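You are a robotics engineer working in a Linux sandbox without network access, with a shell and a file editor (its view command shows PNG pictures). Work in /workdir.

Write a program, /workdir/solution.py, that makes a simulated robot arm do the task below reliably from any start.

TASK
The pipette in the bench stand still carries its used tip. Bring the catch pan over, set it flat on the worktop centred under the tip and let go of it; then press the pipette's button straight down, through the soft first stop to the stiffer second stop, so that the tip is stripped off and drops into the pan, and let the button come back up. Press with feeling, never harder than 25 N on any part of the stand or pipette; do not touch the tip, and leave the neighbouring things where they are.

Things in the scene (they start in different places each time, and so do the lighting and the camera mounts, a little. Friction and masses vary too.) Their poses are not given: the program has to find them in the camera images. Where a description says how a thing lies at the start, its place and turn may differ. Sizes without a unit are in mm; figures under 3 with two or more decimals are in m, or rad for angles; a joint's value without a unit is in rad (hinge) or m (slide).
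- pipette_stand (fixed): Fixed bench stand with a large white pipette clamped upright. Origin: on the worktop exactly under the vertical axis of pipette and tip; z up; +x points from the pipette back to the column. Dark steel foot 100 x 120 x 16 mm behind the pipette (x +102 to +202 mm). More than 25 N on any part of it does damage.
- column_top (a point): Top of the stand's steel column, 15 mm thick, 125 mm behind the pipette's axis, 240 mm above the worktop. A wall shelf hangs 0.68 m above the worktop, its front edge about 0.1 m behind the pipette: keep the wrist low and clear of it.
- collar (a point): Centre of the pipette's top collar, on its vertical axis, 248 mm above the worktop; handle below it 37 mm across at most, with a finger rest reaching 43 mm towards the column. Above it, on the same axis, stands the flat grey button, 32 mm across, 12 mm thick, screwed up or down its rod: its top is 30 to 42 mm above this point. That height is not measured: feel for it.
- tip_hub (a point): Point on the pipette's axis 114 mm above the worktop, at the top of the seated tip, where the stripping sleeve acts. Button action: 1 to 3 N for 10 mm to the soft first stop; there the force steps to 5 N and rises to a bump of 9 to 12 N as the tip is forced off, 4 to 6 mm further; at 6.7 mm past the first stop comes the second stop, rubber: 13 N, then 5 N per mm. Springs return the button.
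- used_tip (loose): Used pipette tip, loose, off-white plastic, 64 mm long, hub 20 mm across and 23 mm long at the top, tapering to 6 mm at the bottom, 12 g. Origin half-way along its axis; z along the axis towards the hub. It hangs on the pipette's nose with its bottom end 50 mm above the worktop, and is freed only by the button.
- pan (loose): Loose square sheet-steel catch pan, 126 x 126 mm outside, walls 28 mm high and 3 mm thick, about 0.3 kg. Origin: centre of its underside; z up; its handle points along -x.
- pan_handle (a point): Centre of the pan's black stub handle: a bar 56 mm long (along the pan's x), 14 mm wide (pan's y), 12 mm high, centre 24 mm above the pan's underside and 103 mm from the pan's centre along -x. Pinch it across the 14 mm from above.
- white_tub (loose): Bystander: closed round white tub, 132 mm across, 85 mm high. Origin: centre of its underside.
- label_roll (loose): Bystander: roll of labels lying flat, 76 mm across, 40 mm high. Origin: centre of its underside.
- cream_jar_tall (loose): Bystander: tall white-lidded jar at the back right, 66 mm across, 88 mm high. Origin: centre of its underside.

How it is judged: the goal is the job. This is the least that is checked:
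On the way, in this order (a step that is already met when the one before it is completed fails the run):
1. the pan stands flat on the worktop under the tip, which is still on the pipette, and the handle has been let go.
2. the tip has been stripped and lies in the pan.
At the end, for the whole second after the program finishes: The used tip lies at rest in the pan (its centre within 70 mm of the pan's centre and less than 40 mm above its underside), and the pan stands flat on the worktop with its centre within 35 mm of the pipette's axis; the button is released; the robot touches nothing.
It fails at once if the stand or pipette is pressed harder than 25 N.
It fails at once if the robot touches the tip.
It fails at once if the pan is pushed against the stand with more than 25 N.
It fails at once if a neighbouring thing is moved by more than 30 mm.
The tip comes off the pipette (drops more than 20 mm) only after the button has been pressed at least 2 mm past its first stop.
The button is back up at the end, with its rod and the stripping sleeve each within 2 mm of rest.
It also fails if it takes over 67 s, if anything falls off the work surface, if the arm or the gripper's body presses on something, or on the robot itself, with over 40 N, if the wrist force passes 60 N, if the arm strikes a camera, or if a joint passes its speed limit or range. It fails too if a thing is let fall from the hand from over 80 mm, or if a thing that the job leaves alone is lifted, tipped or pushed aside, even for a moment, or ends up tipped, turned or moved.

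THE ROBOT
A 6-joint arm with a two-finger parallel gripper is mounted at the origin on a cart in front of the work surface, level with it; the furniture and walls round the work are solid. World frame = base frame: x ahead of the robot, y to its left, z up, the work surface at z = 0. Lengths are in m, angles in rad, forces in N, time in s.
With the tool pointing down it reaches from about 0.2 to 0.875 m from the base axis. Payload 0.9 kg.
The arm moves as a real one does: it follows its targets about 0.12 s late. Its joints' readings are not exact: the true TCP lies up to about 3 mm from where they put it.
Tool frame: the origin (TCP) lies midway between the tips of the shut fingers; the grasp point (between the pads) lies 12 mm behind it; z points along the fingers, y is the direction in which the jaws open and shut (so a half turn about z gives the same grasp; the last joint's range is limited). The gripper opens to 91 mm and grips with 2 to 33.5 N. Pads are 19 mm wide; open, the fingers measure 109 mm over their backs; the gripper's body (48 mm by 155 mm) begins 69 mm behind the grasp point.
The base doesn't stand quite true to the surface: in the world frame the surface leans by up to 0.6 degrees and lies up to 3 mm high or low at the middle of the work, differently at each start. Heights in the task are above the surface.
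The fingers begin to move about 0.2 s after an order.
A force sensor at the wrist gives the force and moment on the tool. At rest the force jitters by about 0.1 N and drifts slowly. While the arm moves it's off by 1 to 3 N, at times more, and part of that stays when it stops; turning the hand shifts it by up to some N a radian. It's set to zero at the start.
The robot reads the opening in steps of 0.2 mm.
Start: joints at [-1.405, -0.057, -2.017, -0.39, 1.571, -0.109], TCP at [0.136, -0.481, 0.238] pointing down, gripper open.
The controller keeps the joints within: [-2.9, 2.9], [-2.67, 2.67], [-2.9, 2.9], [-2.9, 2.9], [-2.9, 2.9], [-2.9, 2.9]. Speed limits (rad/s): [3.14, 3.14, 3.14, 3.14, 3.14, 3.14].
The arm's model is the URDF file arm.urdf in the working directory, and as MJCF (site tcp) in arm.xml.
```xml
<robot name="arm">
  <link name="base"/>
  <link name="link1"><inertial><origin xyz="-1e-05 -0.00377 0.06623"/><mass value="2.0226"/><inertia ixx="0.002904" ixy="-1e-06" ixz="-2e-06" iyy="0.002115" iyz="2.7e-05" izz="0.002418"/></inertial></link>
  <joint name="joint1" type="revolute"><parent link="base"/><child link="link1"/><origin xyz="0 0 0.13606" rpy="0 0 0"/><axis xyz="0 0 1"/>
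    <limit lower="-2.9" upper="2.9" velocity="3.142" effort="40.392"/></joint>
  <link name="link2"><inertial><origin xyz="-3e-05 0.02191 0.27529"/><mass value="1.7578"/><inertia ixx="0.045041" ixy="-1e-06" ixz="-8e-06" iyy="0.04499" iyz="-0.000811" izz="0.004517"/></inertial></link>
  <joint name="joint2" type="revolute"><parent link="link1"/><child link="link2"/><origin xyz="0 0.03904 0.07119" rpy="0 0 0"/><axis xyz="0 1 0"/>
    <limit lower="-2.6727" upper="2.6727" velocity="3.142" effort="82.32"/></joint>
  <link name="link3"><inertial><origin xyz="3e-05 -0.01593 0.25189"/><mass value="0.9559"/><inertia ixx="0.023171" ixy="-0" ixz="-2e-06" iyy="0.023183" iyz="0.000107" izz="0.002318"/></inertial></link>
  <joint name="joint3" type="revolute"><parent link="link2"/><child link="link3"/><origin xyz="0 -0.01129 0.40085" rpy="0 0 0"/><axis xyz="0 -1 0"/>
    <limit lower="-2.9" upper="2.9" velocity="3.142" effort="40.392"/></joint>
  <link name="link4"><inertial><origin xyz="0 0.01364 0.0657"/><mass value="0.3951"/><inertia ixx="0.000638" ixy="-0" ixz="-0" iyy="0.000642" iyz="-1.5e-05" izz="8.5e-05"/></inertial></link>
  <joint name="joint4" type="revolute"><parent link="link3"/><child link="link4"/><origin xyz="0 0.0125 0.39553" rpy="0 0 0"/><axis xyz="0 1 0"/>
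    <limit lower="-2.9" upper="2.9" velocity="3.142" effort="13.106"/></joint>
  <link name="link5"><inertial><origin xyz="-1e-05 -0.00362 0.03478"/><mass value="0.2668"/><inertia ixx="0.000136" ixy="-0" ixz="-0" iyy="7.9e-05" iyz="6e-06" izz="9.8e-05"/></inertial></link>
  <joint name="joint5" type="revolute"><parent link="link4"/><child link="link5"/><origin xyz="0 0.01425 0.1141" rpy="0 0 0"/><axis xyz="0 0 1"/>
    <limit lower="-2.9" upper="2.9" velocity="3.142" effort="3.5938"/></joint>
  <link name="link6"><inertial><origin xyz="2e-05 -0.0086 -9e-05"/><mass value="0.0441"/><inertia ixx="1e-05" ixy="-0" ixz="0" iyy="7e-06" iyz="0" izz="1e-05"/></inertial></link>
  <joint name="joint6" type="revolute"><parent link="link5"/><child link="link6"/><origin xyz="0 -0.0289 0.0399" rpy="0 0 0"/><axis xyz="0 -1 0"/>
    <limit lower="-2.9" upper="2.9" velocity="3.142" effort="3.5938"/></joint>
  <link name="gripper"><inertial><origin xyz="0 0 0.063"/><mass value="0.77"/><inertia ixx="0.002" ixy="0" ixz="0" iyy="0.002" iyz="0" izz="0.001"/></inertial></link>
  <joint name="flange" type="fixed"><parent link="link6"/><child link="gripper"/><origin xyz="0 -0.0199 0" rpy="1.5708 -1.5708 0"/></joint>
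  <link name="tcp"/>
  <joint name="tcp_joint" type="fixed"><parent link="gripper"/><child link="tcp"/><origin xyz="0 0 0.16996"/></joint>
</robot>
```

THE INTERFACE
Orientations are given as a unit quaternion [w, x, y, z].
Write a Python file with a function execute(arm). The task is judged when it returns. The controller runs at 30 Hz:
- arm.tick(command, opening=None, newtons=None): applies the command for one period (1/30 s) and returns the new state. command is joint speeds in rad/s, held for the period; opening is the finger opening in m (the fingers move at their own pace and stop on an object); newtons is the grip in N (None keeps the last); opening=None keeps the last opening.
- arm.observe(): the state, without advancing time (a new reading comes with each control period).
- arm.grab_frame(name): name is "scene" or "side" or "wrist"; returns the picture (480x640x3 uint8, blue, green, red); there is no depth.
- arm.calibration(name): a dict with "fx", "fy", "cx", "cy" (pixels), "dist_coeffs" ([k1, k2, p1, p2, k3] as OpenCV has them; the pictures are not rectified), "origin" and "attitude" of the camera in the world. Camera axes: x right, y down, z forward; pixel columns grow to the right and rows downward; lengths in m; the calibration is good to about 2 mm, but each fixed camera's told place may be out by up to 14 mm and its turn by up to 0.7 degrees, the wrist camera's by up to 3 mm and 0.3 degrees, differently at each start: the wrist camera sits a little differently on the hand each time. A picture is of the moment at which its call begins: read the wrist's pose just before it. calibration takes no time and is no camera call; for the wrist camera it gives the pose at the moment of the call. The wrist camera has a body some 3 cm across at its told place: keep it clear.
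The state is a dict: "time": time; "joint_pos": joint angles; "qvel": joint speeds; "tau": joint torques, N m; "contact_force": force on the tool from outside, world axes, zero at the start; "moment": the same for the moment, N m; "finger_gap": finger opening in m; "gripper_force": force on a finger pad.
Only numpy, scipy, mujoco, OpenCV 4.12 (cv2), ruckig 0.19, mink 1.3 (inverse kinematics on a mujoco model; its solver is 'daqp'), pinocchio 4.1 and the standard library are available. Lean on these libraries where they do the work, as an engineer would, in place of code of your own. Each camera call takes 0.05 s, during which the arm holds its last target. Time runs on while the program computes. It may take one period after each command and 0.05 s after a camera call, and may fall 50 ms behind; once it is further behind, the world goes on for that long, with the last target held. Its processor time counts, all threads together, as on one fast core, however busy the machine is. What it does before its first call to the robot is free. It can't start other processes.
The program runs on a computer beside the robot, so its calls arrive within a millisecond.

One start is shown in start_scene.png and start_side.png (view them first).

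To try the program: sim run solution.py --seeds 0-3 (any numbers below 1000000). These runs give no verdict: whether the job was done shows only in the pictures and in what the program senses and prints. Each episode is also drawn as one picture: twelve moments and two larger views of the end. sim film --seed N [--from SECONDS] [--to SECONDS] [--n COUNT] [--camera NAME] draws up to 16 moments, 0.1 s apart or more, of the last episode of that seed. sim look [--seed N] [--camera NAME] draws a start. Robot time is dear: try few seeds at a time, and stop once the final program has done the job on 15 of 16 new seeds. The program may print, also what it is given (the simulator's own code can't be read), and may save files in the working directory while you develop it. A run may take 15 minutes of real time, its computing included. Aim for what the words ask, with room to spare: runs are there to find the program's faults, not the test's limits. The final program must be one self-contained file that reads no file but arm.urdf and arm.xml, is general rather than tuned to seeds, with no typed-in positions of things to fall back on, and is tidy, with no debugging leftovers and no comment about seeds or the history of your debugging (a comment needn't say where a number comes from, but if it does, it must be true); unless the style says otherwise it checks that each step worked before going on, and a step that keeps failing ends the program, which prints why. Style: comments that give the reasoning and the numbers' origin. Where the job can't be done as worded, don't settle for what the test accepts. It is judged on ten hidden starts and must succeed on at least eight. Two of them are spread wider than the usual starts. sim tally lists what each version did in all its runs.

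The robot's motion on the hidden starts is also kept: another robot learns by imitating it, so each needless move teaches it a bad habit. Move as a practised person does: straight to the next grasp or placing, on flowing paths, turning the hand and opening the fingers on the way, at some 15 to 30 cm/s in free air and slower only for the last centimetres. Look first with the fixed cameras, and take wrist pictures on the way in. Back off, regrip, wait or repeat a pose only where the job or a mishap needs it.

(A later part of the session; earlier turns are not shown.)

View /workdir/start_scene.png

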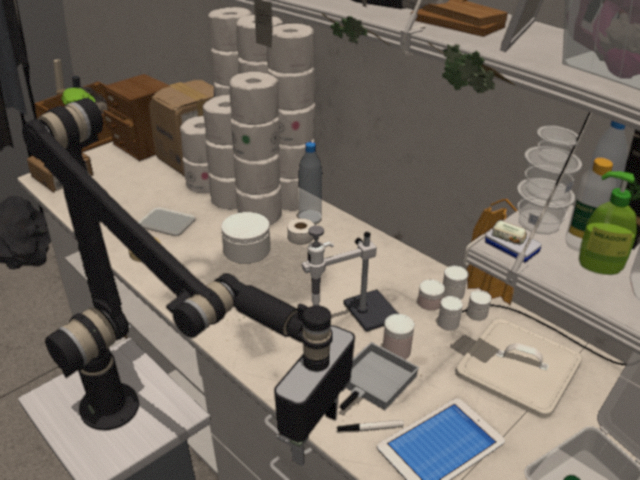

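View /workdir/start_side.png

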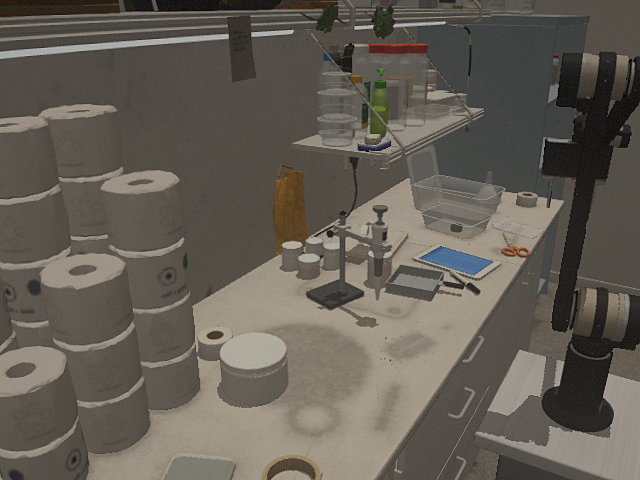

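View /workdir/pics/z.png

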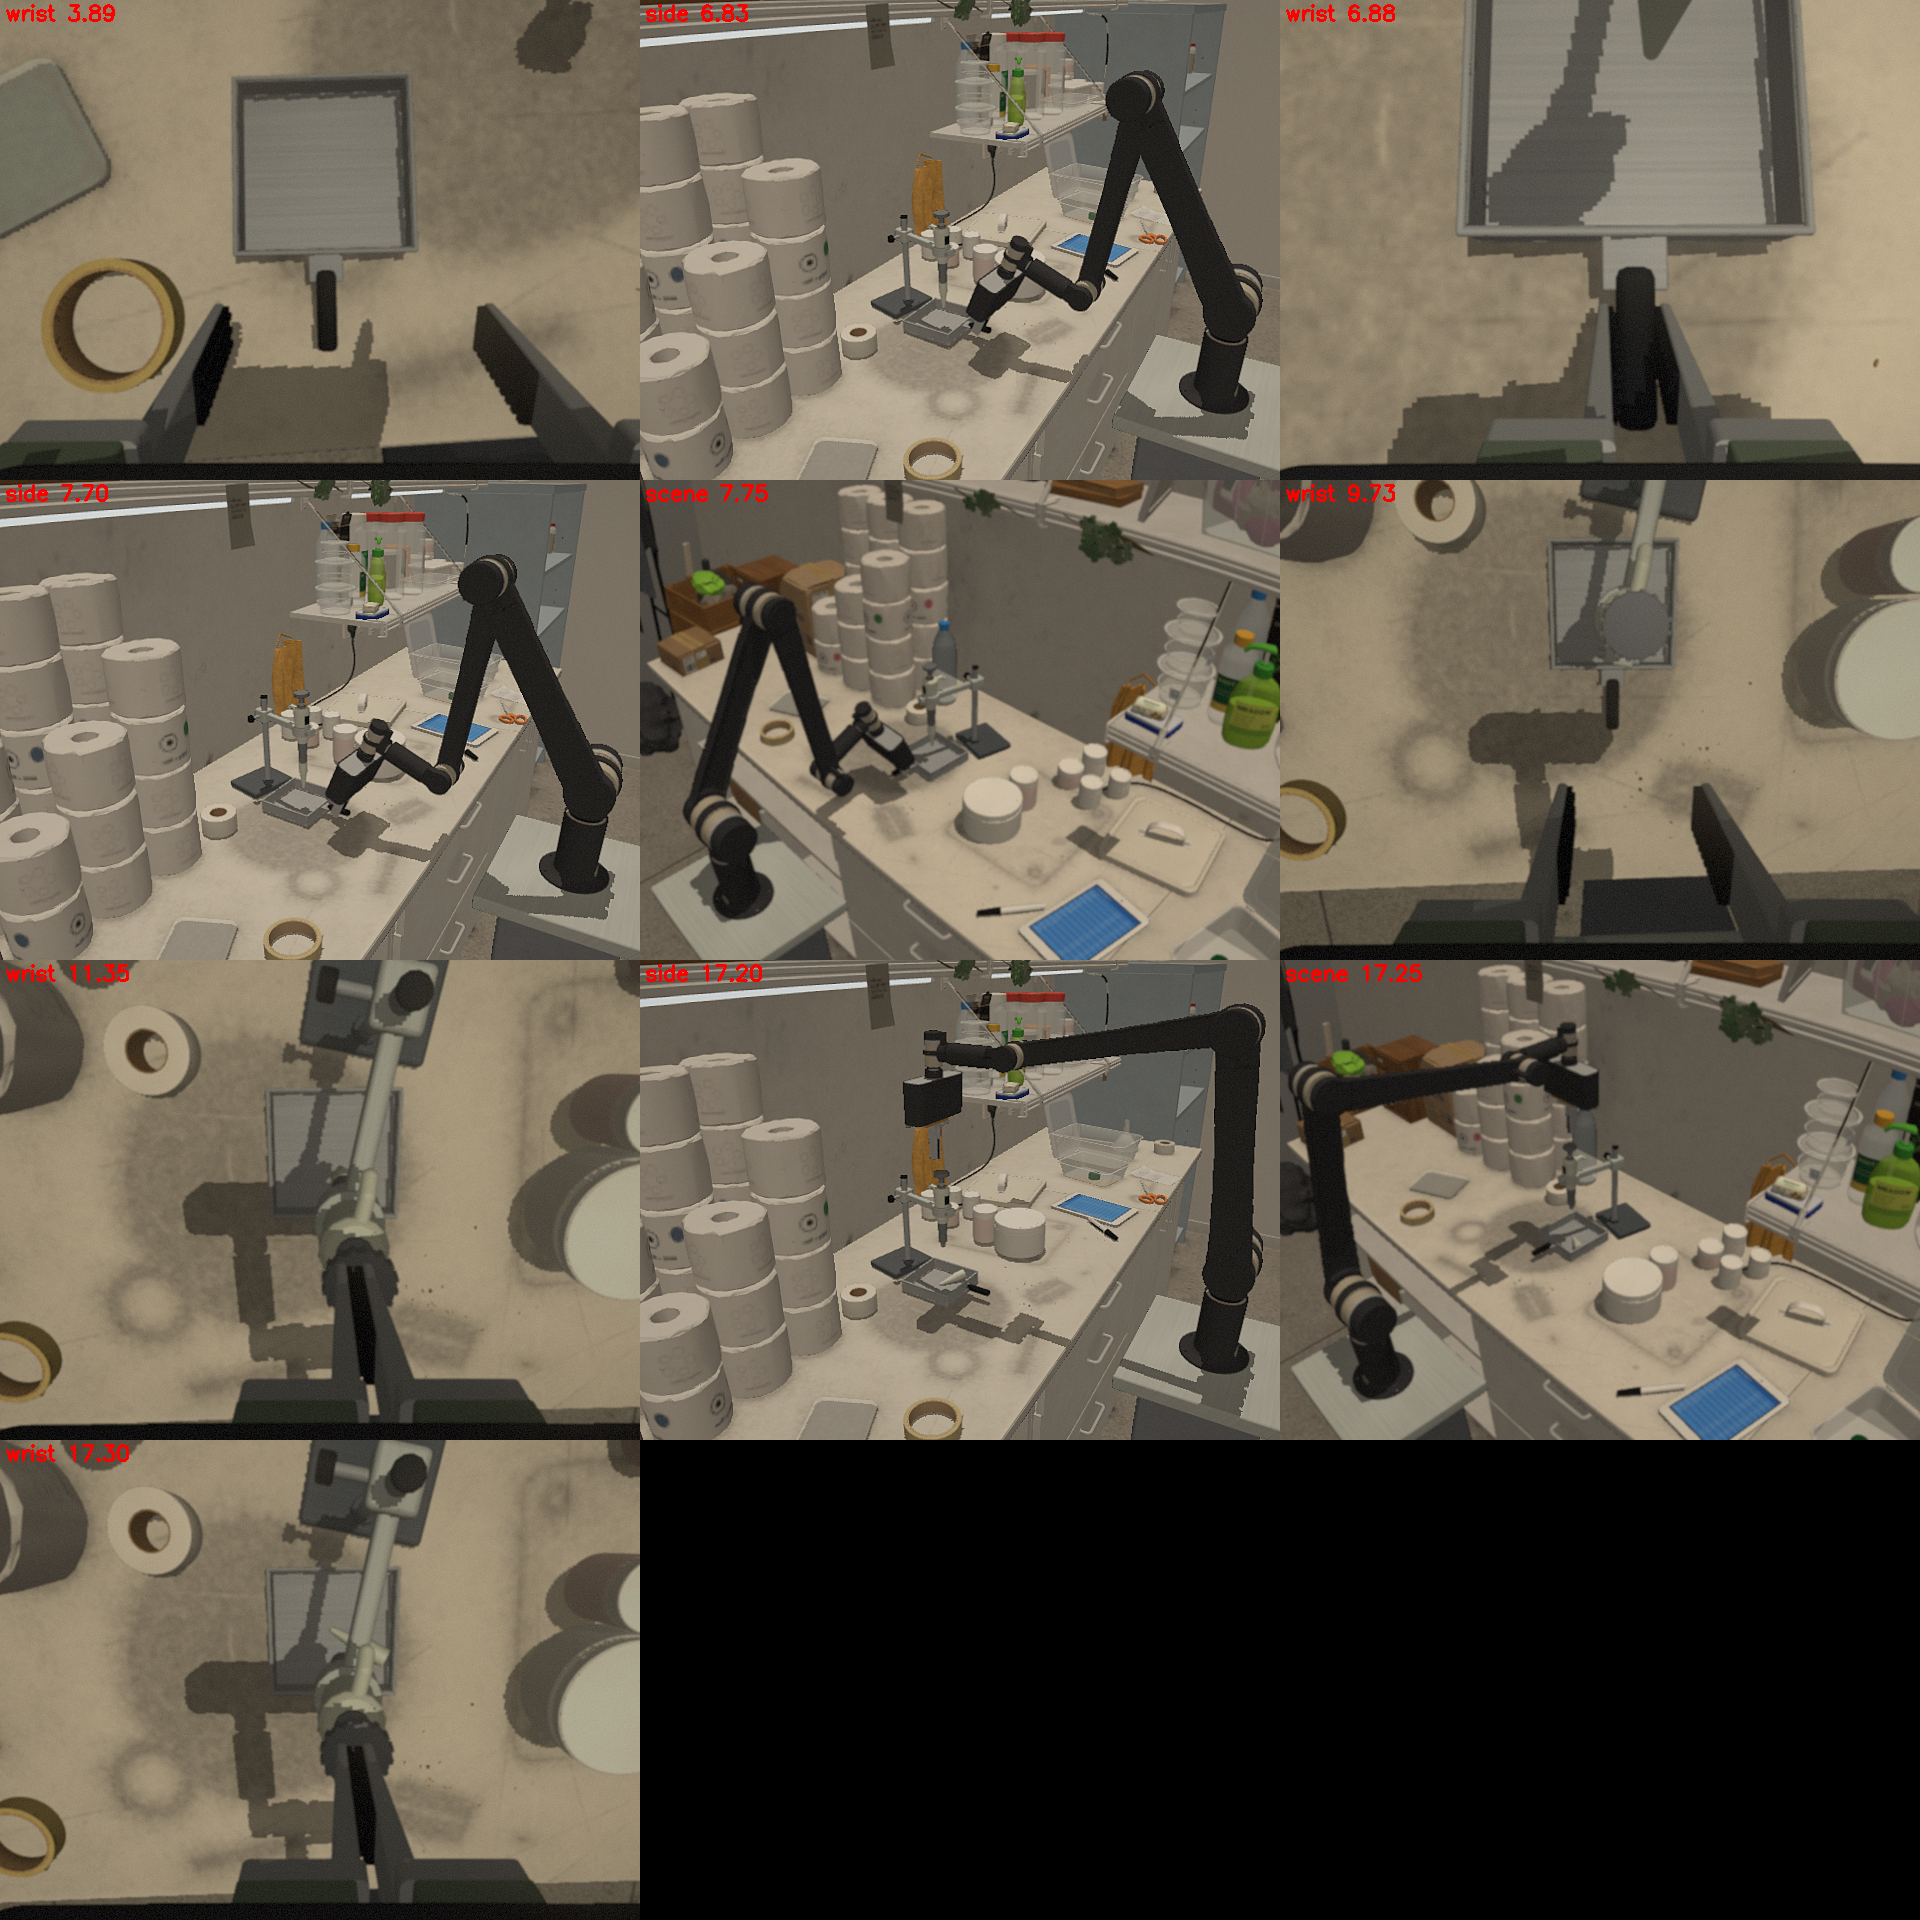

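```bash
cd /workdir; cat > dev/t5.py <<'E'
import sys;sys.path.insert(0,'.')
from solution import *
import pickle
np.set_printoptions(precision=4,suppress=True,linewidth=200)
L=pickle.load(open('data/s1.pkl','rb'));r=Robot(mujoco.MjModel.from_xml_path('arm.xml'))
class A:
    def observe(s):return s.f[3]
    def calibration(s,n):return s.f[1]
    def grab_frame(s,n):return s.f[2]
r.arm=A()
def view(i):r.arm.f=L['frames'][i];return r.look(r.arm.f[0])
tiles=[]
def both(eye,k):
    return np.vstack([rectangle(0,.063,.063,.028,0,6*k),rectangle(0,.06,.06,.028,0,6*k),dark_box(-.103,.028,.007,.018,.03,6*k,eye)])
for i,thing,model,g in ((2,'pan',pan_edges,[.46,.275,-.05]),(2,'pan',both,[.46,.275,-.05]),(4,'pan',both,[.59,.055,-.05]),(7,'pan',both,[.59,.055,-.05]),(8,'pan',both,[.59,.055,-.05]),(11,'pan',both,[.59,.055,-.05]),(7,'stand',button_edges,[.59,.05,-.24]),(9,'pan',pan_edges,[.59,.055,-.05]),(10,'pan',pan_edges,[.59,.055,-.05])):
    sc=Scene();v=view(i);sc.restart(thing,g);print(i,thing,sc.search_near(v,model,sc[thing],.04,[0])[1],end=' ')
    sc.refine([v],thing,model,.04,.05);print(sc[thing],sc['bench'],sc['wrist'],sc['button'],v.origin)
    im=L['frames'][i][2].copy();im[np.isnan(v.shade)]//=2;p=sc[thing];eye=rot_z(p[2]).T@(v.origin-np.r_[p[:2],0])
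    for u in sc.project(v,thing,model(eye,2)[:,:3],sc.x):cv2.circle(im,tuple(np.round(u).astype(int)),0,(0,255,0))
    tiles.append(im)
cv2.imwrite('pics/z.png',np.vstack([np.hstack([tiles[i] for i in ii]) for ii in((0,1,2),(3,4,6))]))
q=np.array([-1.405, -0.057, -2.017, -0.39, 1.571, -0.109])
for c,o,s in L['ticks']:
    q=q+c*DT
    if any(abs(s['time']-t)<.017 for t in(4.9,5.2,7,8.1,10.4,11.3,17.2)):print(s['time'],r.tcp(s['joint_pos'])[0]-r.tcp(q)[0],s['joint_pos']-q)
E
python dev/t5.py; sim run dev/probe0.py --seeds 100-131 | grep -c ran
```

View /workdir/pics/z.png

```text
2 pan 0.8213875 [ 0.4595  0.2746 -0.0433] [ 0.0008  0.0024 -0.0006] [ 0.      0.      0.0005 -0.0004  0.0004 -0.    ] [0.] [0.3911 0.2755 0.3337]
2 pan 0.7882083 [ 0.4606  0.2734 -0.0497] [-0.0012 -0.0016 -0.0001] [-0.     -0.     -0.0008  0.0004  0.0001 -0.    ] [0.] [0.3911 0.2755 0.3337]
4 pan 0.36902788 [ 0.5855  0.0511 -0.0517] [-0.0009 -0.0002  0.0012] [-0.     -0.0001 -0.0006  0.0005  0.0001 -0.    ] [0.] [0.5091 0.0691 0.1893]
7 pan 0.6592589 [ 0.5851  0.0523 -0.0529] [-0.0043 -0.0019 -0.0002] [-0.      0.0008 -0.0029 -0.0005 -0.     -0.    ] [0.] [0.5966 0.0644 0.4865]
8 pan 0.2515396 [ 0.59   0.055 -0.05 ] [0. 0. 0.] [0. 0. 0. 0. 0. 0.] [0.] [0.6768 0.0614 0.4478]
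11 pan 0.2841029 [ 0.5849  0.0515 -0.0422] [-0.0019 -0.0007  0.0008] [-0.      0.0004 -0.0013 -0.0003  0.      0.    ] [0.] [0.6768 0.0607 0.4569]
7 stand 0.2905856 [ 0.5826  0.0483 -0.24  ] [ 0. -0.  0.] [-0. -0.  0.  0. -0. -0.] [0.0001] [0.5966 0.0644 0.4865]
9 pan 0.5035658 [ 0.5914  0.0504 -0.016 ] [-0.0001 -0.0006  0.0016] [0. 0. 0. 0. 0. 0.] [0.] [-0.0387  1.0013  0.696 ]
10 pan 0.5889693 [ 0.5893  0.0524 -0.0199] [-0.      0.0011 -0.0011] [0. 0. 0. 0. 0. 0.] [0.] [-0.2591 -0.9016  0.9998]
4.9 [-0.001   0.0007  0.0002] [ 0.0019 -0.0018 -0.001   0.0013  0.0015 -0.0006]
5.2 [ 0.0006 -0.001  -0.0001] [-0.0027 -0.0002 -0.0003  0.0004  0.0005 -0.0022]
7.0 [-0.0004 -0.0005  0.0007] [ 0.0002 -0.0036 -0.0012  0.0033 -0.0026 -0.0008]
8.1 [ 0.0001  0.0012 -0.0003] [ 0.0008  0.0007  0.0007  0.0006  0.0036 -0.0002]
10.3833 [-0.0003 -0.0015  0.001 ] [-0.0017 -0.0015  0.001   0.0025 -0.0021  0.0001]
10.4167 [-0.0002 -0.0013  0.0009] [-0.0015 -0.0013  0.0007  0.0018 -0.0018  0.0001]
11.2833 [-0.0003  0.0002 -0.0002] [ 0.0004 -0.0001 -0.0004  0.0005 -0.0002 -0.0002]
11.3167 [-0.0003  0.0002 -0.0002] [ 0.0004 -0.0001 -0.0004  0.0005 -0.0002 -0.0002]
17.2 [-0.0004 -0.0005 -0.0007] [-0.0007  0.0002 -0.001   0.0006 -0.0004 -0.0004]
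32
```

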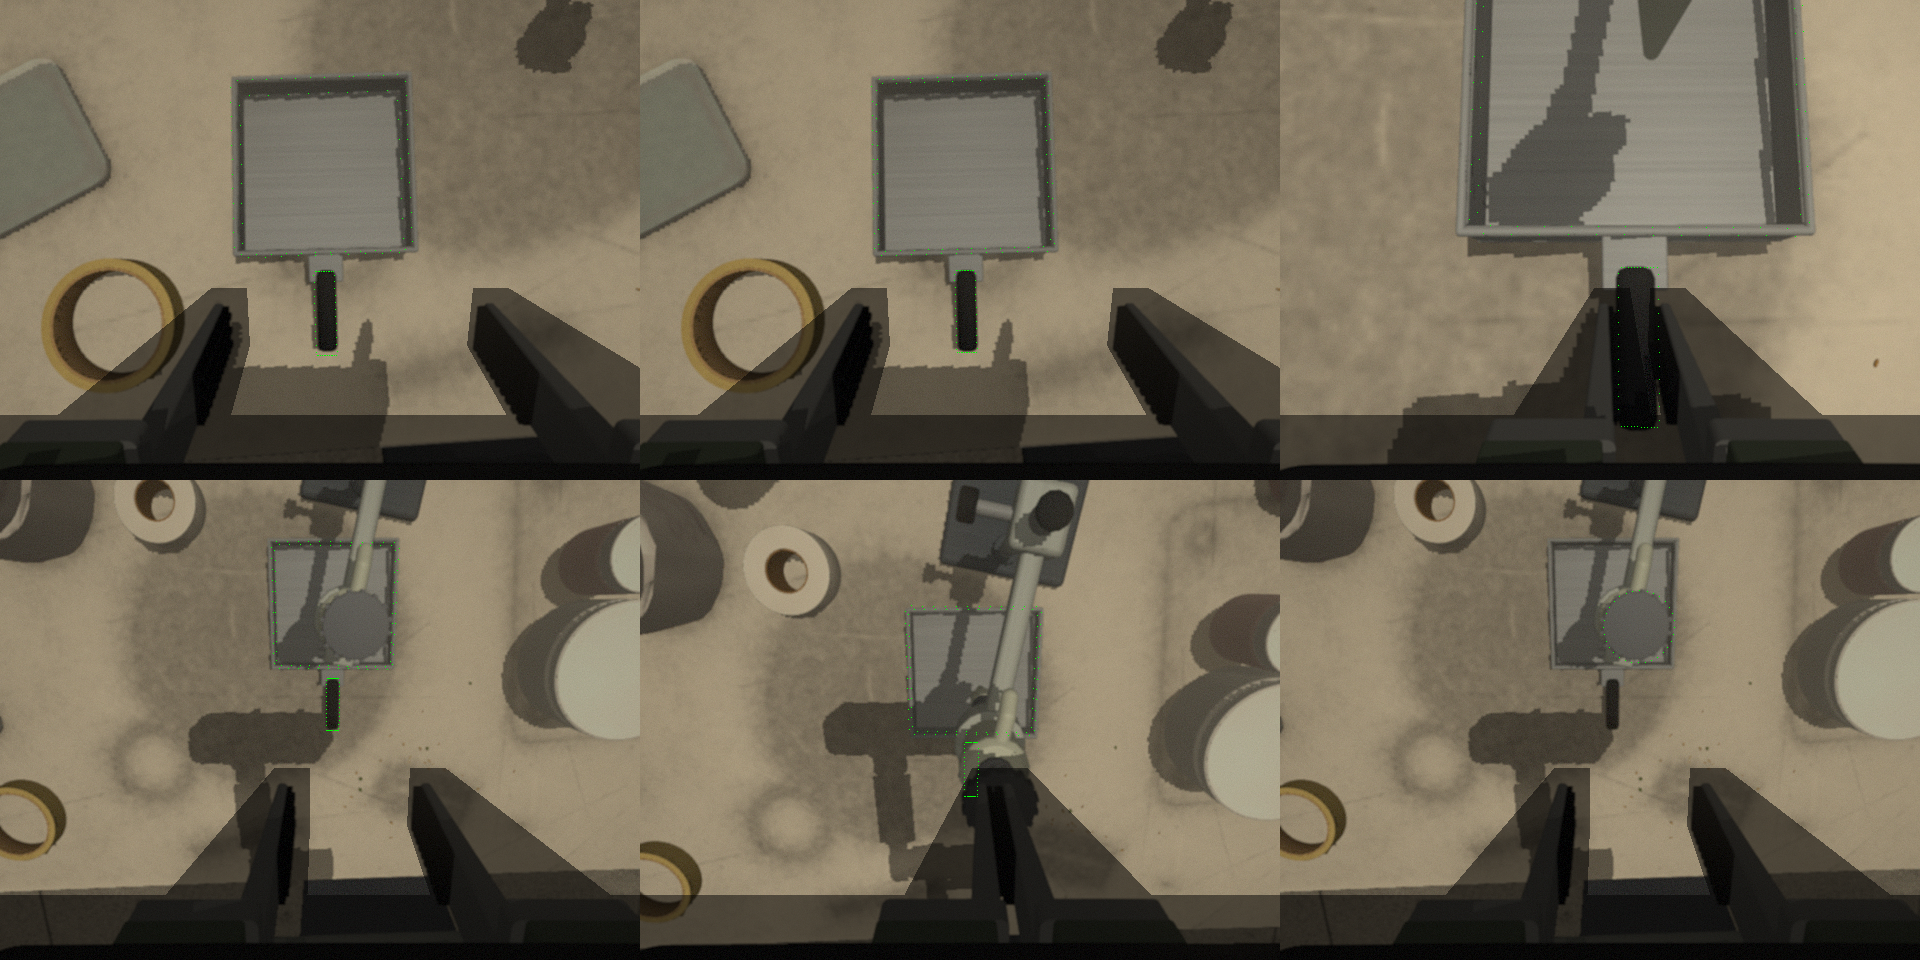

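```bash
cd /workdir; python - <<'E'
s=open('solution.py').read()
def rep(a,b):
    global s
    assert s.count(a)==1,(a,s.count(a)); s=s.replace(a,b)
rep('''def pan_edges(eye, k):
''','''def handle_edges(eye, k):
    return dark_box(-.103, .028, .007, .018, .030, 6 * k, eye)


def pan_edges(eye, k):
''')
rep("dark_box(-.103, .028, .007, .018, .030, 6 * k, eye)])       # handle","handle_edges(eye, k)])")
rep('''def button_edges(eye, k):
    return ring(BUTTON_TOP, .016, 0, 16 * k)
''','''def foot_edges(eye, k):
    return dark_box(.152, .05, .06, 0., .016, 6 * k, eye)


def stand_top_edges(eye, k):
    """The stand from straight above, where its upright parts hide behind the button and the clamp."""
    return np.vstack([ring(BUTTON_TOP, .016, 0, 24 * k), foot_edges(eye, k)])
''')
rep("np.vstack([dark_box(.152, .05, .06, 0., .016, 6 * k, eye),        # foot","np.vstack([foot_edges(eye, k),")
rep("EDGE_NOISE = 1.5  # px; more","EDGE_NOISE = 4.  # px; far more")
rep("def sweep(self, view, model, lo, hi, yaws, cell=.003):","def sweep(self, view, model, lo, hi, yaws, cell, contrast=.03):")
rep("a clear edge of the right direction at every model point, about 0 on clutter.","an edge of the right direction, well above `contrast` a cell, at every model point.")
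rep("+ .03 ** 2)  # 3 % a cell is a clear edge already","+ contrast ** 2)")
a=s.index("    def find(self");b=s.index("    def refine(")
s=s[:a]+'''    def find(self, views, thing, model, disagreement, black_part=None):
        """Search the whole worktop in the fixed views, which may differ by `disagreement`. A black part
        of the thing counts extra, but only with edges of a contrast that shadows do not have."""
        cell, joint = .003, 0.
        width = 2 * round(disagreement / (4 * cell)) + 1
        for view in views:
            scores = self.sweep(view, model, BENCH_LO, BENCH_HI, YAWS, cell)
            if black_part:
                scores *= 1 + 2 * self.sweep(view, black_part, BENCH_LO, BENCH_HI, YAWS, cell, .2)
            joint += maximum_filter(np.maximum(scores - CLUTTER, 0), (3, width, width))
        self.joint = joint
        k, i, j = np.unravel_index(joint.argmax(), joint.shape)
        self.restart(thing, np.append(BENCH_LO + 2 * cell * np.array([i, j]), YAWS[k]))
        if not self.refine(views, thing, model, disagreement / 2 + 2 * cell):
            raise Failed(f"the {thing} is not to be seen on the worktop")

'''+s[b:]
rep('"pan", pan_edges, .024)','"pan", pan_edges, .024, handle_edges)')
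open('solution.py','w').write(s)
t=open('dev/t4.py').read()
t=t.replace("    o=sc.by","    M=sc.joint.max(0);a,b=np.unravel_index(M.argmax(),M.shape);m1=M.max();M[max(0,a-9):a+10,max(0,b-9):b+10]=0;print(f'{m1:.2f} {M.max():.2f}',end=' | ')\n    o=sc.by").replace("range(0,24,4)","range(24,56,4)")
open('dev/t4.py','w').write(t)
E
OPENBLAS_NUM_THREADS=1 python dev/t4.py
```

View /workdir/pics/z.png

```text
0.92 0.44 | 0 [ 0.462  0.27  -0.05 ] [ 0.583  0.046 -0.236] [ 0.517 -0.219] [0.691 0.213] [ 0.619 -0.219] gap 0.021 turn -0.0 h 0.025 t 0.45 0.12
0.91 0.34 | 1 [ 0.524 -0.325 -0.496] [ 0.532 -0.027 -0.101] [0.505 0.309] [0.661 0.243] [ 0.613 -0.357] gap -0.002 turn -0.0 h 0.025 t 0.45 0.11
0.35 0.33 | 2 [0.797 0.247 1.281] [ 0.499  0.002 -0.107] [0.541 0.291] [0.679 0.219] [ 0.787 -0.111] gap 0.002 turn -1.2 h 0.110 t 0.42 0.11
1.06 0.51 | 3 [ 0.476 -0.209 -0.103] [0.542 0.014 0.064] [0.535 0.207] [0.697 0.225] [ 0.649 -0.237] gap 0.021 turn -0.0 h 0.025 t 0.42 0.11
1.07 0.47 | 4 [ 0.528 -0.29  -0.443] [ 0.597  0.008 -0.295] [0.529 0.249] [0.673 0.207] [ 0.643 -0.213] gap 0.014 turn -0.0 h 0.025 t 0.44 0.11
0.79 0.38 | 5 [0.504 0.344 0.18 ] [ 0.571  0.01  -0.347] [ 0.523 -0.231] [0.715 0.219] [ 0.655 -0.225] gap 0.015 turn -0.0 h 0.025 t 0.43 0.11
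1.13 0.63 | 6 [ 0.554 -0.251  0.178] [ 0.477 -0.063 -0.038] [0.523 0.243] [0.715 0.201] [ 0.769 -0.153] gap 0.017 turn -0.0 h 0.025 t 0.45 0.11
1.08 0.52 | 7 [ 0.475 -0.368 -0.481] [0.554 0.145 0.162] [0.511 0.249] [0.565 0.117] [ 0.625 -0.291] gap -0.068 turn 1.0 h 0.025 t 0.44 0.11
0.94 0.42 | 8 [ 0.561  0.163 -0.568] [ 0.484 -0.051 -0.266] [ 0.523 -0.261] [0.727 0.237] [ 0.661 -0.237] gap 0.021 turn -0.0 h 0.025 t 0.42 0.10
0.67 0.42 | 9 [ 0.5   -0.161 -0.331] [0.437 0.1   0.255] [0.541 0.285] [0.709 0.249] [ 0.649 -0.225] gap 0.018 turn 1.0 h 0.025 t 0.42 0.11
0.76 0.34 | 10 [ 0.577  0.202 -0.433] [ 0.454 -0.079 -0.374] [ 0.409 -0.255] [0.733 0.195] [ 0.679 -0.255] gap 0.022 turn -0.2 h 0.025 t 0.45 0.11
0.51 0.35 | 11 [ 0.481  0.227 -0.059] [ 0.583  0.052 -0.265] [ 0.523 -0.279] [0.685 0.225] [ 0.619 -0.267] gap 0.022 turn -0.0 h 0.025 t 0.44 0.11
1.08 0.52 | 12 [0.498 0.174 0.108] [ 0.528  0.051 -0.267] [ 0.511 -0.261] [0.715 0.201] [ 0.691 -0.243] gap 0.022 turn -0.0 h 0.011 t 0.44 0.11
1.13 0.37 | 13 [0.573 0.15  0.232] [ 0.479 -0.052 -0.184] [ 0.541 -0.249] [0.685 0.117] [ 0.673 -0.243] gap 0.000 turn -0.0 h 0.025 t 0.44 0.11
1.08 0.48 | 14 [ 0.611  0.173 -0.289] [ 0.577 -0.055  0.003] [ 0.523 -0.189] [0.751 0.135] [ 0.655 -0.219] gap 0.015 turn -0.0 h 0.025 t 0.45 0.11
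0.97 0.49 | 15 [0.487 0.298 0.132] [ 0.46   0.021 -0.433] [ 0.535 -0.213] [0.715 0.195] [ 0.655 -0.285] gap 0.021 turn -0.6 h 0.025 t 0.43 0.11
0.64 0.31 | 16 [0.516 0.324 0.322] [ 0.454 -0.022  0.035] [ 0.529 -0.231] [0.691 0.189] [ 0.661 -0.231] gap 0.014 turn -0.0 h 0.025 t 0.43 0.11
1.00 0.47 | 17 [0.499 0.205 0.209] [ 0.434 -0.065 -0.321] [ 0.403 -0.189] [0.703 0.183] [ 0.661 -0.255] gap -0.002 turn -0.4 h 0.025 t 0.44 0.11
1.21 0.41 | 18 [0.569 0.19  0.364] [ 0.558  0.082 -0.259] [ 0.565 -0.201] [0.709 0.219] [ 0.667 -0.225] gap 0.016 turn -0.0 h 0.011 t 0.46 0.11
0.64 0.50 | 19 [ 0.553  0.166 -0.416] [ 0.574  0.076 -0.211] [ 0.541 -0.195] [0.697 0.243] [ 0.649 -0.183] gap 0.022 turn -0.0 h 0.011 t 0.45 0.11
0.78 0.41 | 20 [ 0.476 -0.312 -0.424] [0.538 0.028 0.149] [0.577 0.249] [0.691 0.225] [ 0.667 -0.261] gap 0.015 turn -0.0 h 0.025 t 0.45 0.11
1.18 0.52 | 21 [ 0.493 -0.183  0.027] [ 0.571  0.02  -0.236] [0.553 0.231] [0.661 0.201] [ 0.589 -0.201] gap -0.001 turn -0.0 h 0.025 t 0.42 0.10
0.81 0.46 | 22 [ 0.538  0.253 -0.4  ] [ 0.542 -0.047 -0.06 ] [ 0.535 -0.231] [0.661 0.195] [ 0.643 -0.225] gap 0.021 turn -0.0 h 0.025 t 0.44 0.11
0.70 0.29 | 23 [0.474 0.237 0.099] [ 0.505  0.075 -0.277] [ 0.571 -0.243] [0.673 0.201] [ 0.541 -0.375] gap 0.022 turn -0.0 h 0.019 t 0.46 0.11
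0.76 0.52 | 24 [ 0.517 -0.196  0.118] [ 0.562 -0.081  0.026] [0.571 0.249] [0.691 0.195] [ 0.619 -0.183] gap 0.007 turn 0.2 h 0.011 t 0.45 0.11
1.32 0.50 | 25 [ 0.485 -0.244  0.393] [0.531 0.058 0.277] [0.517 0.177] [0.625 0.243] [ 0.667 -0.273] gap -0.009 turn -0.2 h 0.025 t 0.46 0.12
1.26 0.48 | 26 [ 0.567 -0.147  0.108] [ 0.594  0.01  -0.287] [0.547 0.201] [0.709 0.225] [ 0.655 -0.279] gap 0.021 turn -0.0 h 0.017 t 0.46 0.11
0.95 0.41 | 27 [0.494 0.22  0.299] [ 0.427 -0.124  0.109] [ 0.493 -0.255] [0.709 0.207] [ 0.601 -0.285] gap 0.008 turn -0.0 h 0.025 t 0.42 0.11
1.17 0.44 | 28 [ 0.629 -0.141  0.381] [ 0.511  0.062 -0.039] [0.529 0.261] [0.691 0.189] [ 0.727 -0.141] gap -0.005 turn -0.0 h 0.025 t 0.45 0.11
0.94 0.49 | 29 [ 0.45  -0.29  -0.545] [0.433 0.033 0.152] [0.529 0.231] [0.691 0.195] [ 0.667 -0.267] gap 0.015 turn 1.2 h 0.025 t 0.43 0.11
0.97 0.52 | 30 [0.512 0.259 0.346] [0.51  0.091 0.098] [ 0.517 -0.243] [0.805 0.075] [ 0.649 -0.243] gap 0.021 turn -0.0 h 0.020 t 0.44 0.11
0.73 0.39 | 31 [ 0.525 -0.213 -0.253] [ 0.567 -0.115  0.278] [0.559 0.237] [0.691 0.219] [ 0.619 -0.255] gap 0.005 turn -0.0 h 0.011 t 0.45 0.11
1.05 0.51 | 32 [ 0.627  0.191 -0.161] [ 0.442 -0.036 -0.267] [ 0.517 -0.255] [0.757 0.135] [ 0.643 -0.297] gap 0.015 turn -0.6 h 0.025 t 0.46 0.12
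0.78 0.48 | 33 [ 0.497 -0.28  -0.368] [0.547 0.069 0.087] [0.541 0.249] [0.721 0.213] [ 0.655 -0.297] gap 0.017 turn -0.0 h 0.025 t 0.47 0.11
1.29 0.58 | 34 [ 0.485 -0.322 -0.082] [ 0.469  0.031 -0.015] [0.529 0.297] [0.691 0.189] [ 0.577 -0.333] gap -0.003 turn 0.8 h 0.025 t 0.44 0.11
1.22 0.46 | 35 [ 0.45  -0.278  0.007] [ 0.562 -0.116  0.06 ] [0.529 0.237] [0.679 0.207] [ 0.631 -0.255] gap 0.021 turn -0.0 h 0.024 t 0.45 0.11
1.12 0.28 | 36 [0.552 0.277 0.328] [ 0.462 -0.066 -0.432] [ 0.517 -0.267] [0.715 0.225] [ 0.625 -0.297] gap 0.016 turn 0.2 h 0.025 t 0.44 0.10
1.00 0.56 | 37 [0.591 0.169 0.114] [ 0.524 -0.078  0.165] [ 0.517 -0.291] [0.727 0.231] [ 0.655 -0.213] gap 0.016 turn -0.0 h 0.025 t 0.43 0.11
0.78 0.52 | 38 [ 0.59  -0.294 -0.476] [ 0.567 -0.037 -0.438] [0.529 0.231] [0.667 0.213] [ 0.529 -0.111] gap -0.040 turn 1.0 h 0.025 t 0.42 0.11
1.05 0.56 | 39 [ 0.445 -0.323 -0.503] [0.493 0.051 0.177] [0.553 0.237] [0.721 0.219] [ 0.559 -0.333] gap 0.009 turn 0.4 h 0.025 t 0.42 0.11
0.99 0.38 | 40 [ 0.593  0.222 -0.371] [0.521 0.049 0.176] [ 0.547 -0.177] [0.349 0.435] [ 0.643 -0.267] gap 0.013 turn 0.2 h 0.047 t 0.45 0.11
0.55 0.34 | 41 [ 0.488 -0.312 -0.184] [ 0.394 -0.095 -0.153] [0.523 0.267] [0.673 0.195] [ 0.631 -0.261] gap 0.012 turn 0.8 h 0.025 t 0.41 0.11
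1.04 0.41 | 42 [ 0.438 -0.296  0.195] [ 0.549 -0.074 -0.271] [0.547 0.243] [0.673 0.183] [ 0.547 -0.333] gap 0.003 turn -0.0 h 0.025 t 0.44 0.11
1.05 0.45 | 43 [0.474 0.314 0.456] [ 0.509 -0.042 -0.238] [ 0.583 -0.261] [0.685 0.195] [ 0.775 -0.147] gap 0.015 turn -0.0 h 0.025 t 0.43 0.10
1.24 0.38 | 44 [ 0.642  0.093 -0.461] [ 0.56  -0.085 -0.186] [ 0.523 -0.249] [0.709 0.213] [ 0.679 -0.237] gap 0.020 turn -0.0 h 0.024 t 0.42 0.11
2.27 0.45 | 45 [ 0.518 -0.355  0.095] [ 0.569 -0.095 -0.106] [0.553 0.225] [0.649 0.177] [ 0.631 -0.279] gap 0.015 turn -0.0 h 0.025 t 0.44 0.10
1.03 0.38 | 46 [ 0.531  0.215 -0.023] [ 0.478 -0.025 -0.172] [ 0.493 -0.273] [0.721 0.171] [ 0.625 -0.255] gap 0.022 turn -0.4 h 0.025 t 0.45 0.11
1.17 0.46 | 47 [0.592 0.19  0.072] [0.509 0.003 0.032] [ 0.529 -0.231] [0.727 0.171] [ 0.811 -0.297] gap 0.009 turn -0.0 h 0.025 t 0.46 0.11
0.69 0.48 | 48 [ 0.506 -0.218 -0.497] [0.453 0.119 0.308] [0.427 0.309] [0.691 0.237] [ 0.661 -0.225] gap 0.009 turn 0.2 h 0.025 t 0.44 0.11
1.06 0.40 | 49 [ 0.551 -0.135  0.511] [ 0.565  0.014 -0.044] [0.535 0.219] [0.703 0.195] [ 0.679 -0.153] gap 0.009 turn -0.0 h 0.015 t 0.45 0.11
0.96 0.50 | 50 [ 0.491 -0.231 -0.081] [ 0.459  0.074 -0.034] [0.541 0.249] [0.709 0.225] [ 0.589 -0.219] gap 0.001 turn 0.8 h 0.025 t 0.43 0.11
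1.22 0.38 | 51 [ 0.505 -0.34  -0.382] [0.541 0.025 0.29 ] [0.529 0.219] [0.703 0.213] [ 0.601 -0.357] gap -0.000 turn -0.0 h 0.025 t 0.43 0.10
0.89 0.37 | 52 [0.532 0.179 0.174] [0.584 0.047 0.558] [ 0.505 -0.231] [0.553 0.339] [ 0.625 -0.279] gap 0.021 turn -0.0 h 0.012 t 0.42 0.11
1.08 0.70 | 53 [ 0.612  0.115 -0.118] [ 0.529 -0.054 -0.297] [ 0.571 -0.249] [0.613 0.267] [ 0.811 -0.111] gap 0.021 turn -0.0 h 0.024 t 0.43 0.10
0.89 0.39 | 54 [ 0.453  0.253 -0.299] [0.554 0.08  0.082] [ 0.577 -0.183] [0.685 0.219] [ 0.673 -0.207] gap 0.021 turn -0.0 h 0.024 t 0.42 0.10
1.19 0.37 | 55 [ 0.491 -0.268  0.276] [ 0.576 -0.045 -0.034] [0.511 0.195] [0.649 0.213] [ 0.595 -0.261] gap 0.006 turn -0.0 h 0.025 t 0.42 0.11
```

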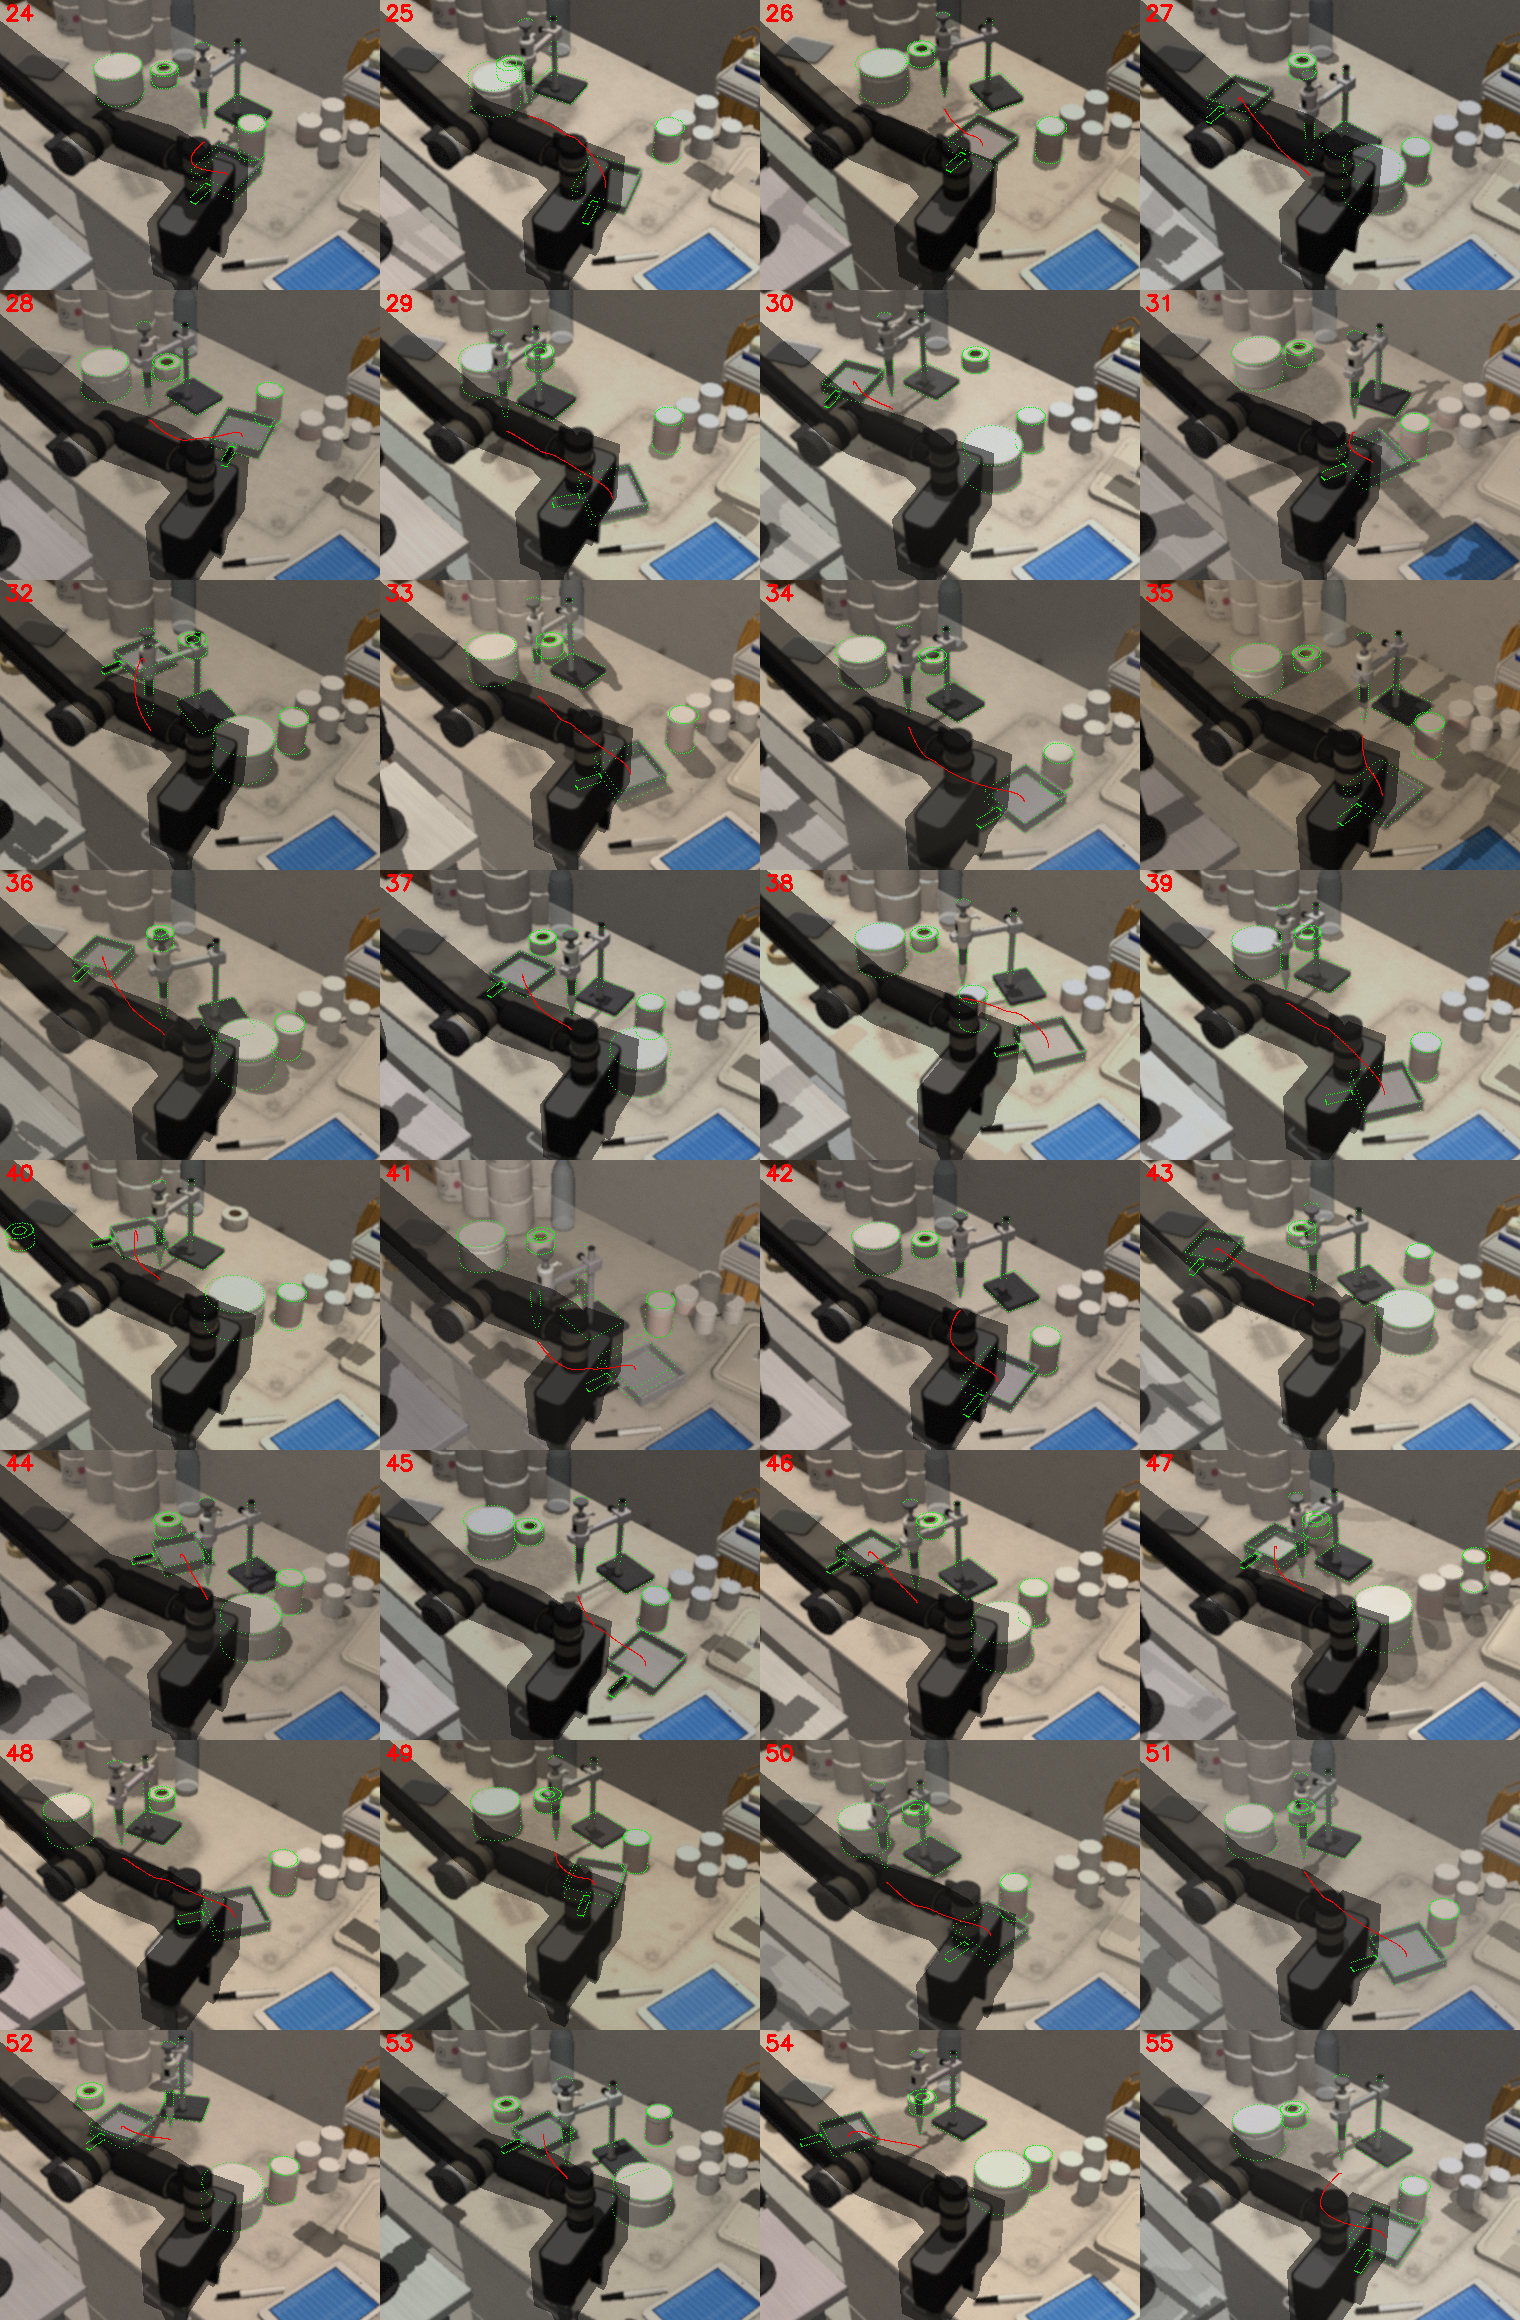

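```bash
cd /workdir; cat > dev/t6.py <<'E'
import sys;sys.path.insert(0,'.')
from solution import *
import pickle,glob,time
np.set_printoptions(precision=2,suppress=True,linewidth=200)
D=[pickle.load(open(f,'rb')) for f in sorted(glob.glob('data/p0_*'))]
model=mujoco.MjModel.from_xml_path('arm.xml')
class A:
    def __init__(s,d):s.d=d
    def observe(s):return s.d['s']
    def calibration(s,n):return s.d[n][0]
    def grab_frame(s,n):return s.d[n][1]
def part(ax):
    def f(eye,k):
        r=pan_edges(eye,k)[:-24*k];return r[np.abs(r[:,3+ax])>.5]
    return f
R={}
for i,d in enumerate(D):
    r=Robot(model);r.connect(A(d));j=Job(r);j.survey();truth=j.scene['pan'] if i!=2 else np.array([.634,-.178,-.24])
    sc=Scene();sc.find(j.views,'stand',stand_edges,.075)
    S=[[np.maximum(sc.sweep(v,m,BENCH_LO,BENCH_HI,YAWS,.003,c),0) for m,c in((part(0),.03),(part(1),.03),(handle_edges,.15))] for v in j.views]
    a,b=np.round((truth[:2]-BENCH_LO)/.006).astype(int)
    mf=lambda s,w=5:maximum_filter(s,(3,w,w))
    V={'prod':sum(mf(x*y*h) for x,y,h in S),'prod3':sum(mf(x*y*h,3) for x,y,h in S),'prod.1':sum(mf(x*y*(h+.1)) for x,y,h in S),
       'sqrt':sum(mf(np.sqrt(x*y*h)) for x,y,h in S),'sqrt3':sum(mf(np.sqrt(x*y*h),3) for x,y,h in S),'h2':sum(mf(np.sqrt(x*y)*h) for x,y,h in S),
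       'across':np.prod([sum(mf(s[p],3) for s in S) for p in range(3)],0)}
    for k,J in V.items():
        M=J.max(0);t=M[a-3:a+4,b-3:b+4].max();M[max(0,a-9):a+10,max(0,b-9):b+10]=0;R.setdefault(k,[]).append(t/M.max())
for k,v in R.items():print(k,np.sort(v)[:6],np.argsort(v)[:6],np.median(v))
E
OPENBLAS_NUM_THREADS=1 python dev/t6.py
for s in $(seq 0 23) $(seq 100 131); do sim look --seed $s >/dev/null; done
python - <<'E'
import pickle,glob,cv2,numpy as np
D=[pickle.load(open(f,'rb')) for f in sorted(glob.glob('data/p0_*'))]
sm=lambda im:cv2.resize(im,(160,120),interpolation=cv2.INTER_AREA).astype(float)
L={s:sm(cv2.imread(f'pics/look_{s}.png')) for s in [*range(24),*range(100,132)]}
print({i:min(L,key=lambda s:np.abs(L[s]-sm(d['scene'][1])).mean()) for i,d in enumerate(D)})
E
```

```text
prod [1.08 2.54 2.85 3.26 3.56 4.32] [ 2 41 33 31 11  9] 11.868833
prod3 [1.1  2.45 2.85 3.49 3.84 4.35] [ 2 41 33 31 11  9] 12.759901
prod.1 [1.79 2.16 2.47 2.49 2.8  3.51] [ 2 41 31 33 11  9] 9.771
sqrt [1.02 1.3  1.32 1.36 1.83 1.86] [ 2 31 33 11 41 19] 2.7015576
sqrt3 [1.02 1.32 1.41 1.41 1.57 1.75] [ 2 33 11 41 31 23] 2.942285
h2 [0.96 1.76 1.95 2.15 2.21 2.24] [ 2 41 11 33 31  9] 3.500812
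across [0.68 0.84 0.95 1.17 1.29 1.38] [ 9 11 41 24 43  2] 3.1291094
[ WARN:0@0.082] global loadsave.cpp:275 findDecoder imread_('pics/look_0.png'): can't open/read file: check file path/integrity
Traceback (most recent call last):
  File "<stdin>", line 4, in <module>
  File "<stdin>", line 3, in <lambda>
cv2.error: OpenCV(4.12.0) /io/opencv/modules/imgproc/src/resize.cpp:4208: error: (-215:Assertion failed) !ssize.empty() in function 'resize'
```

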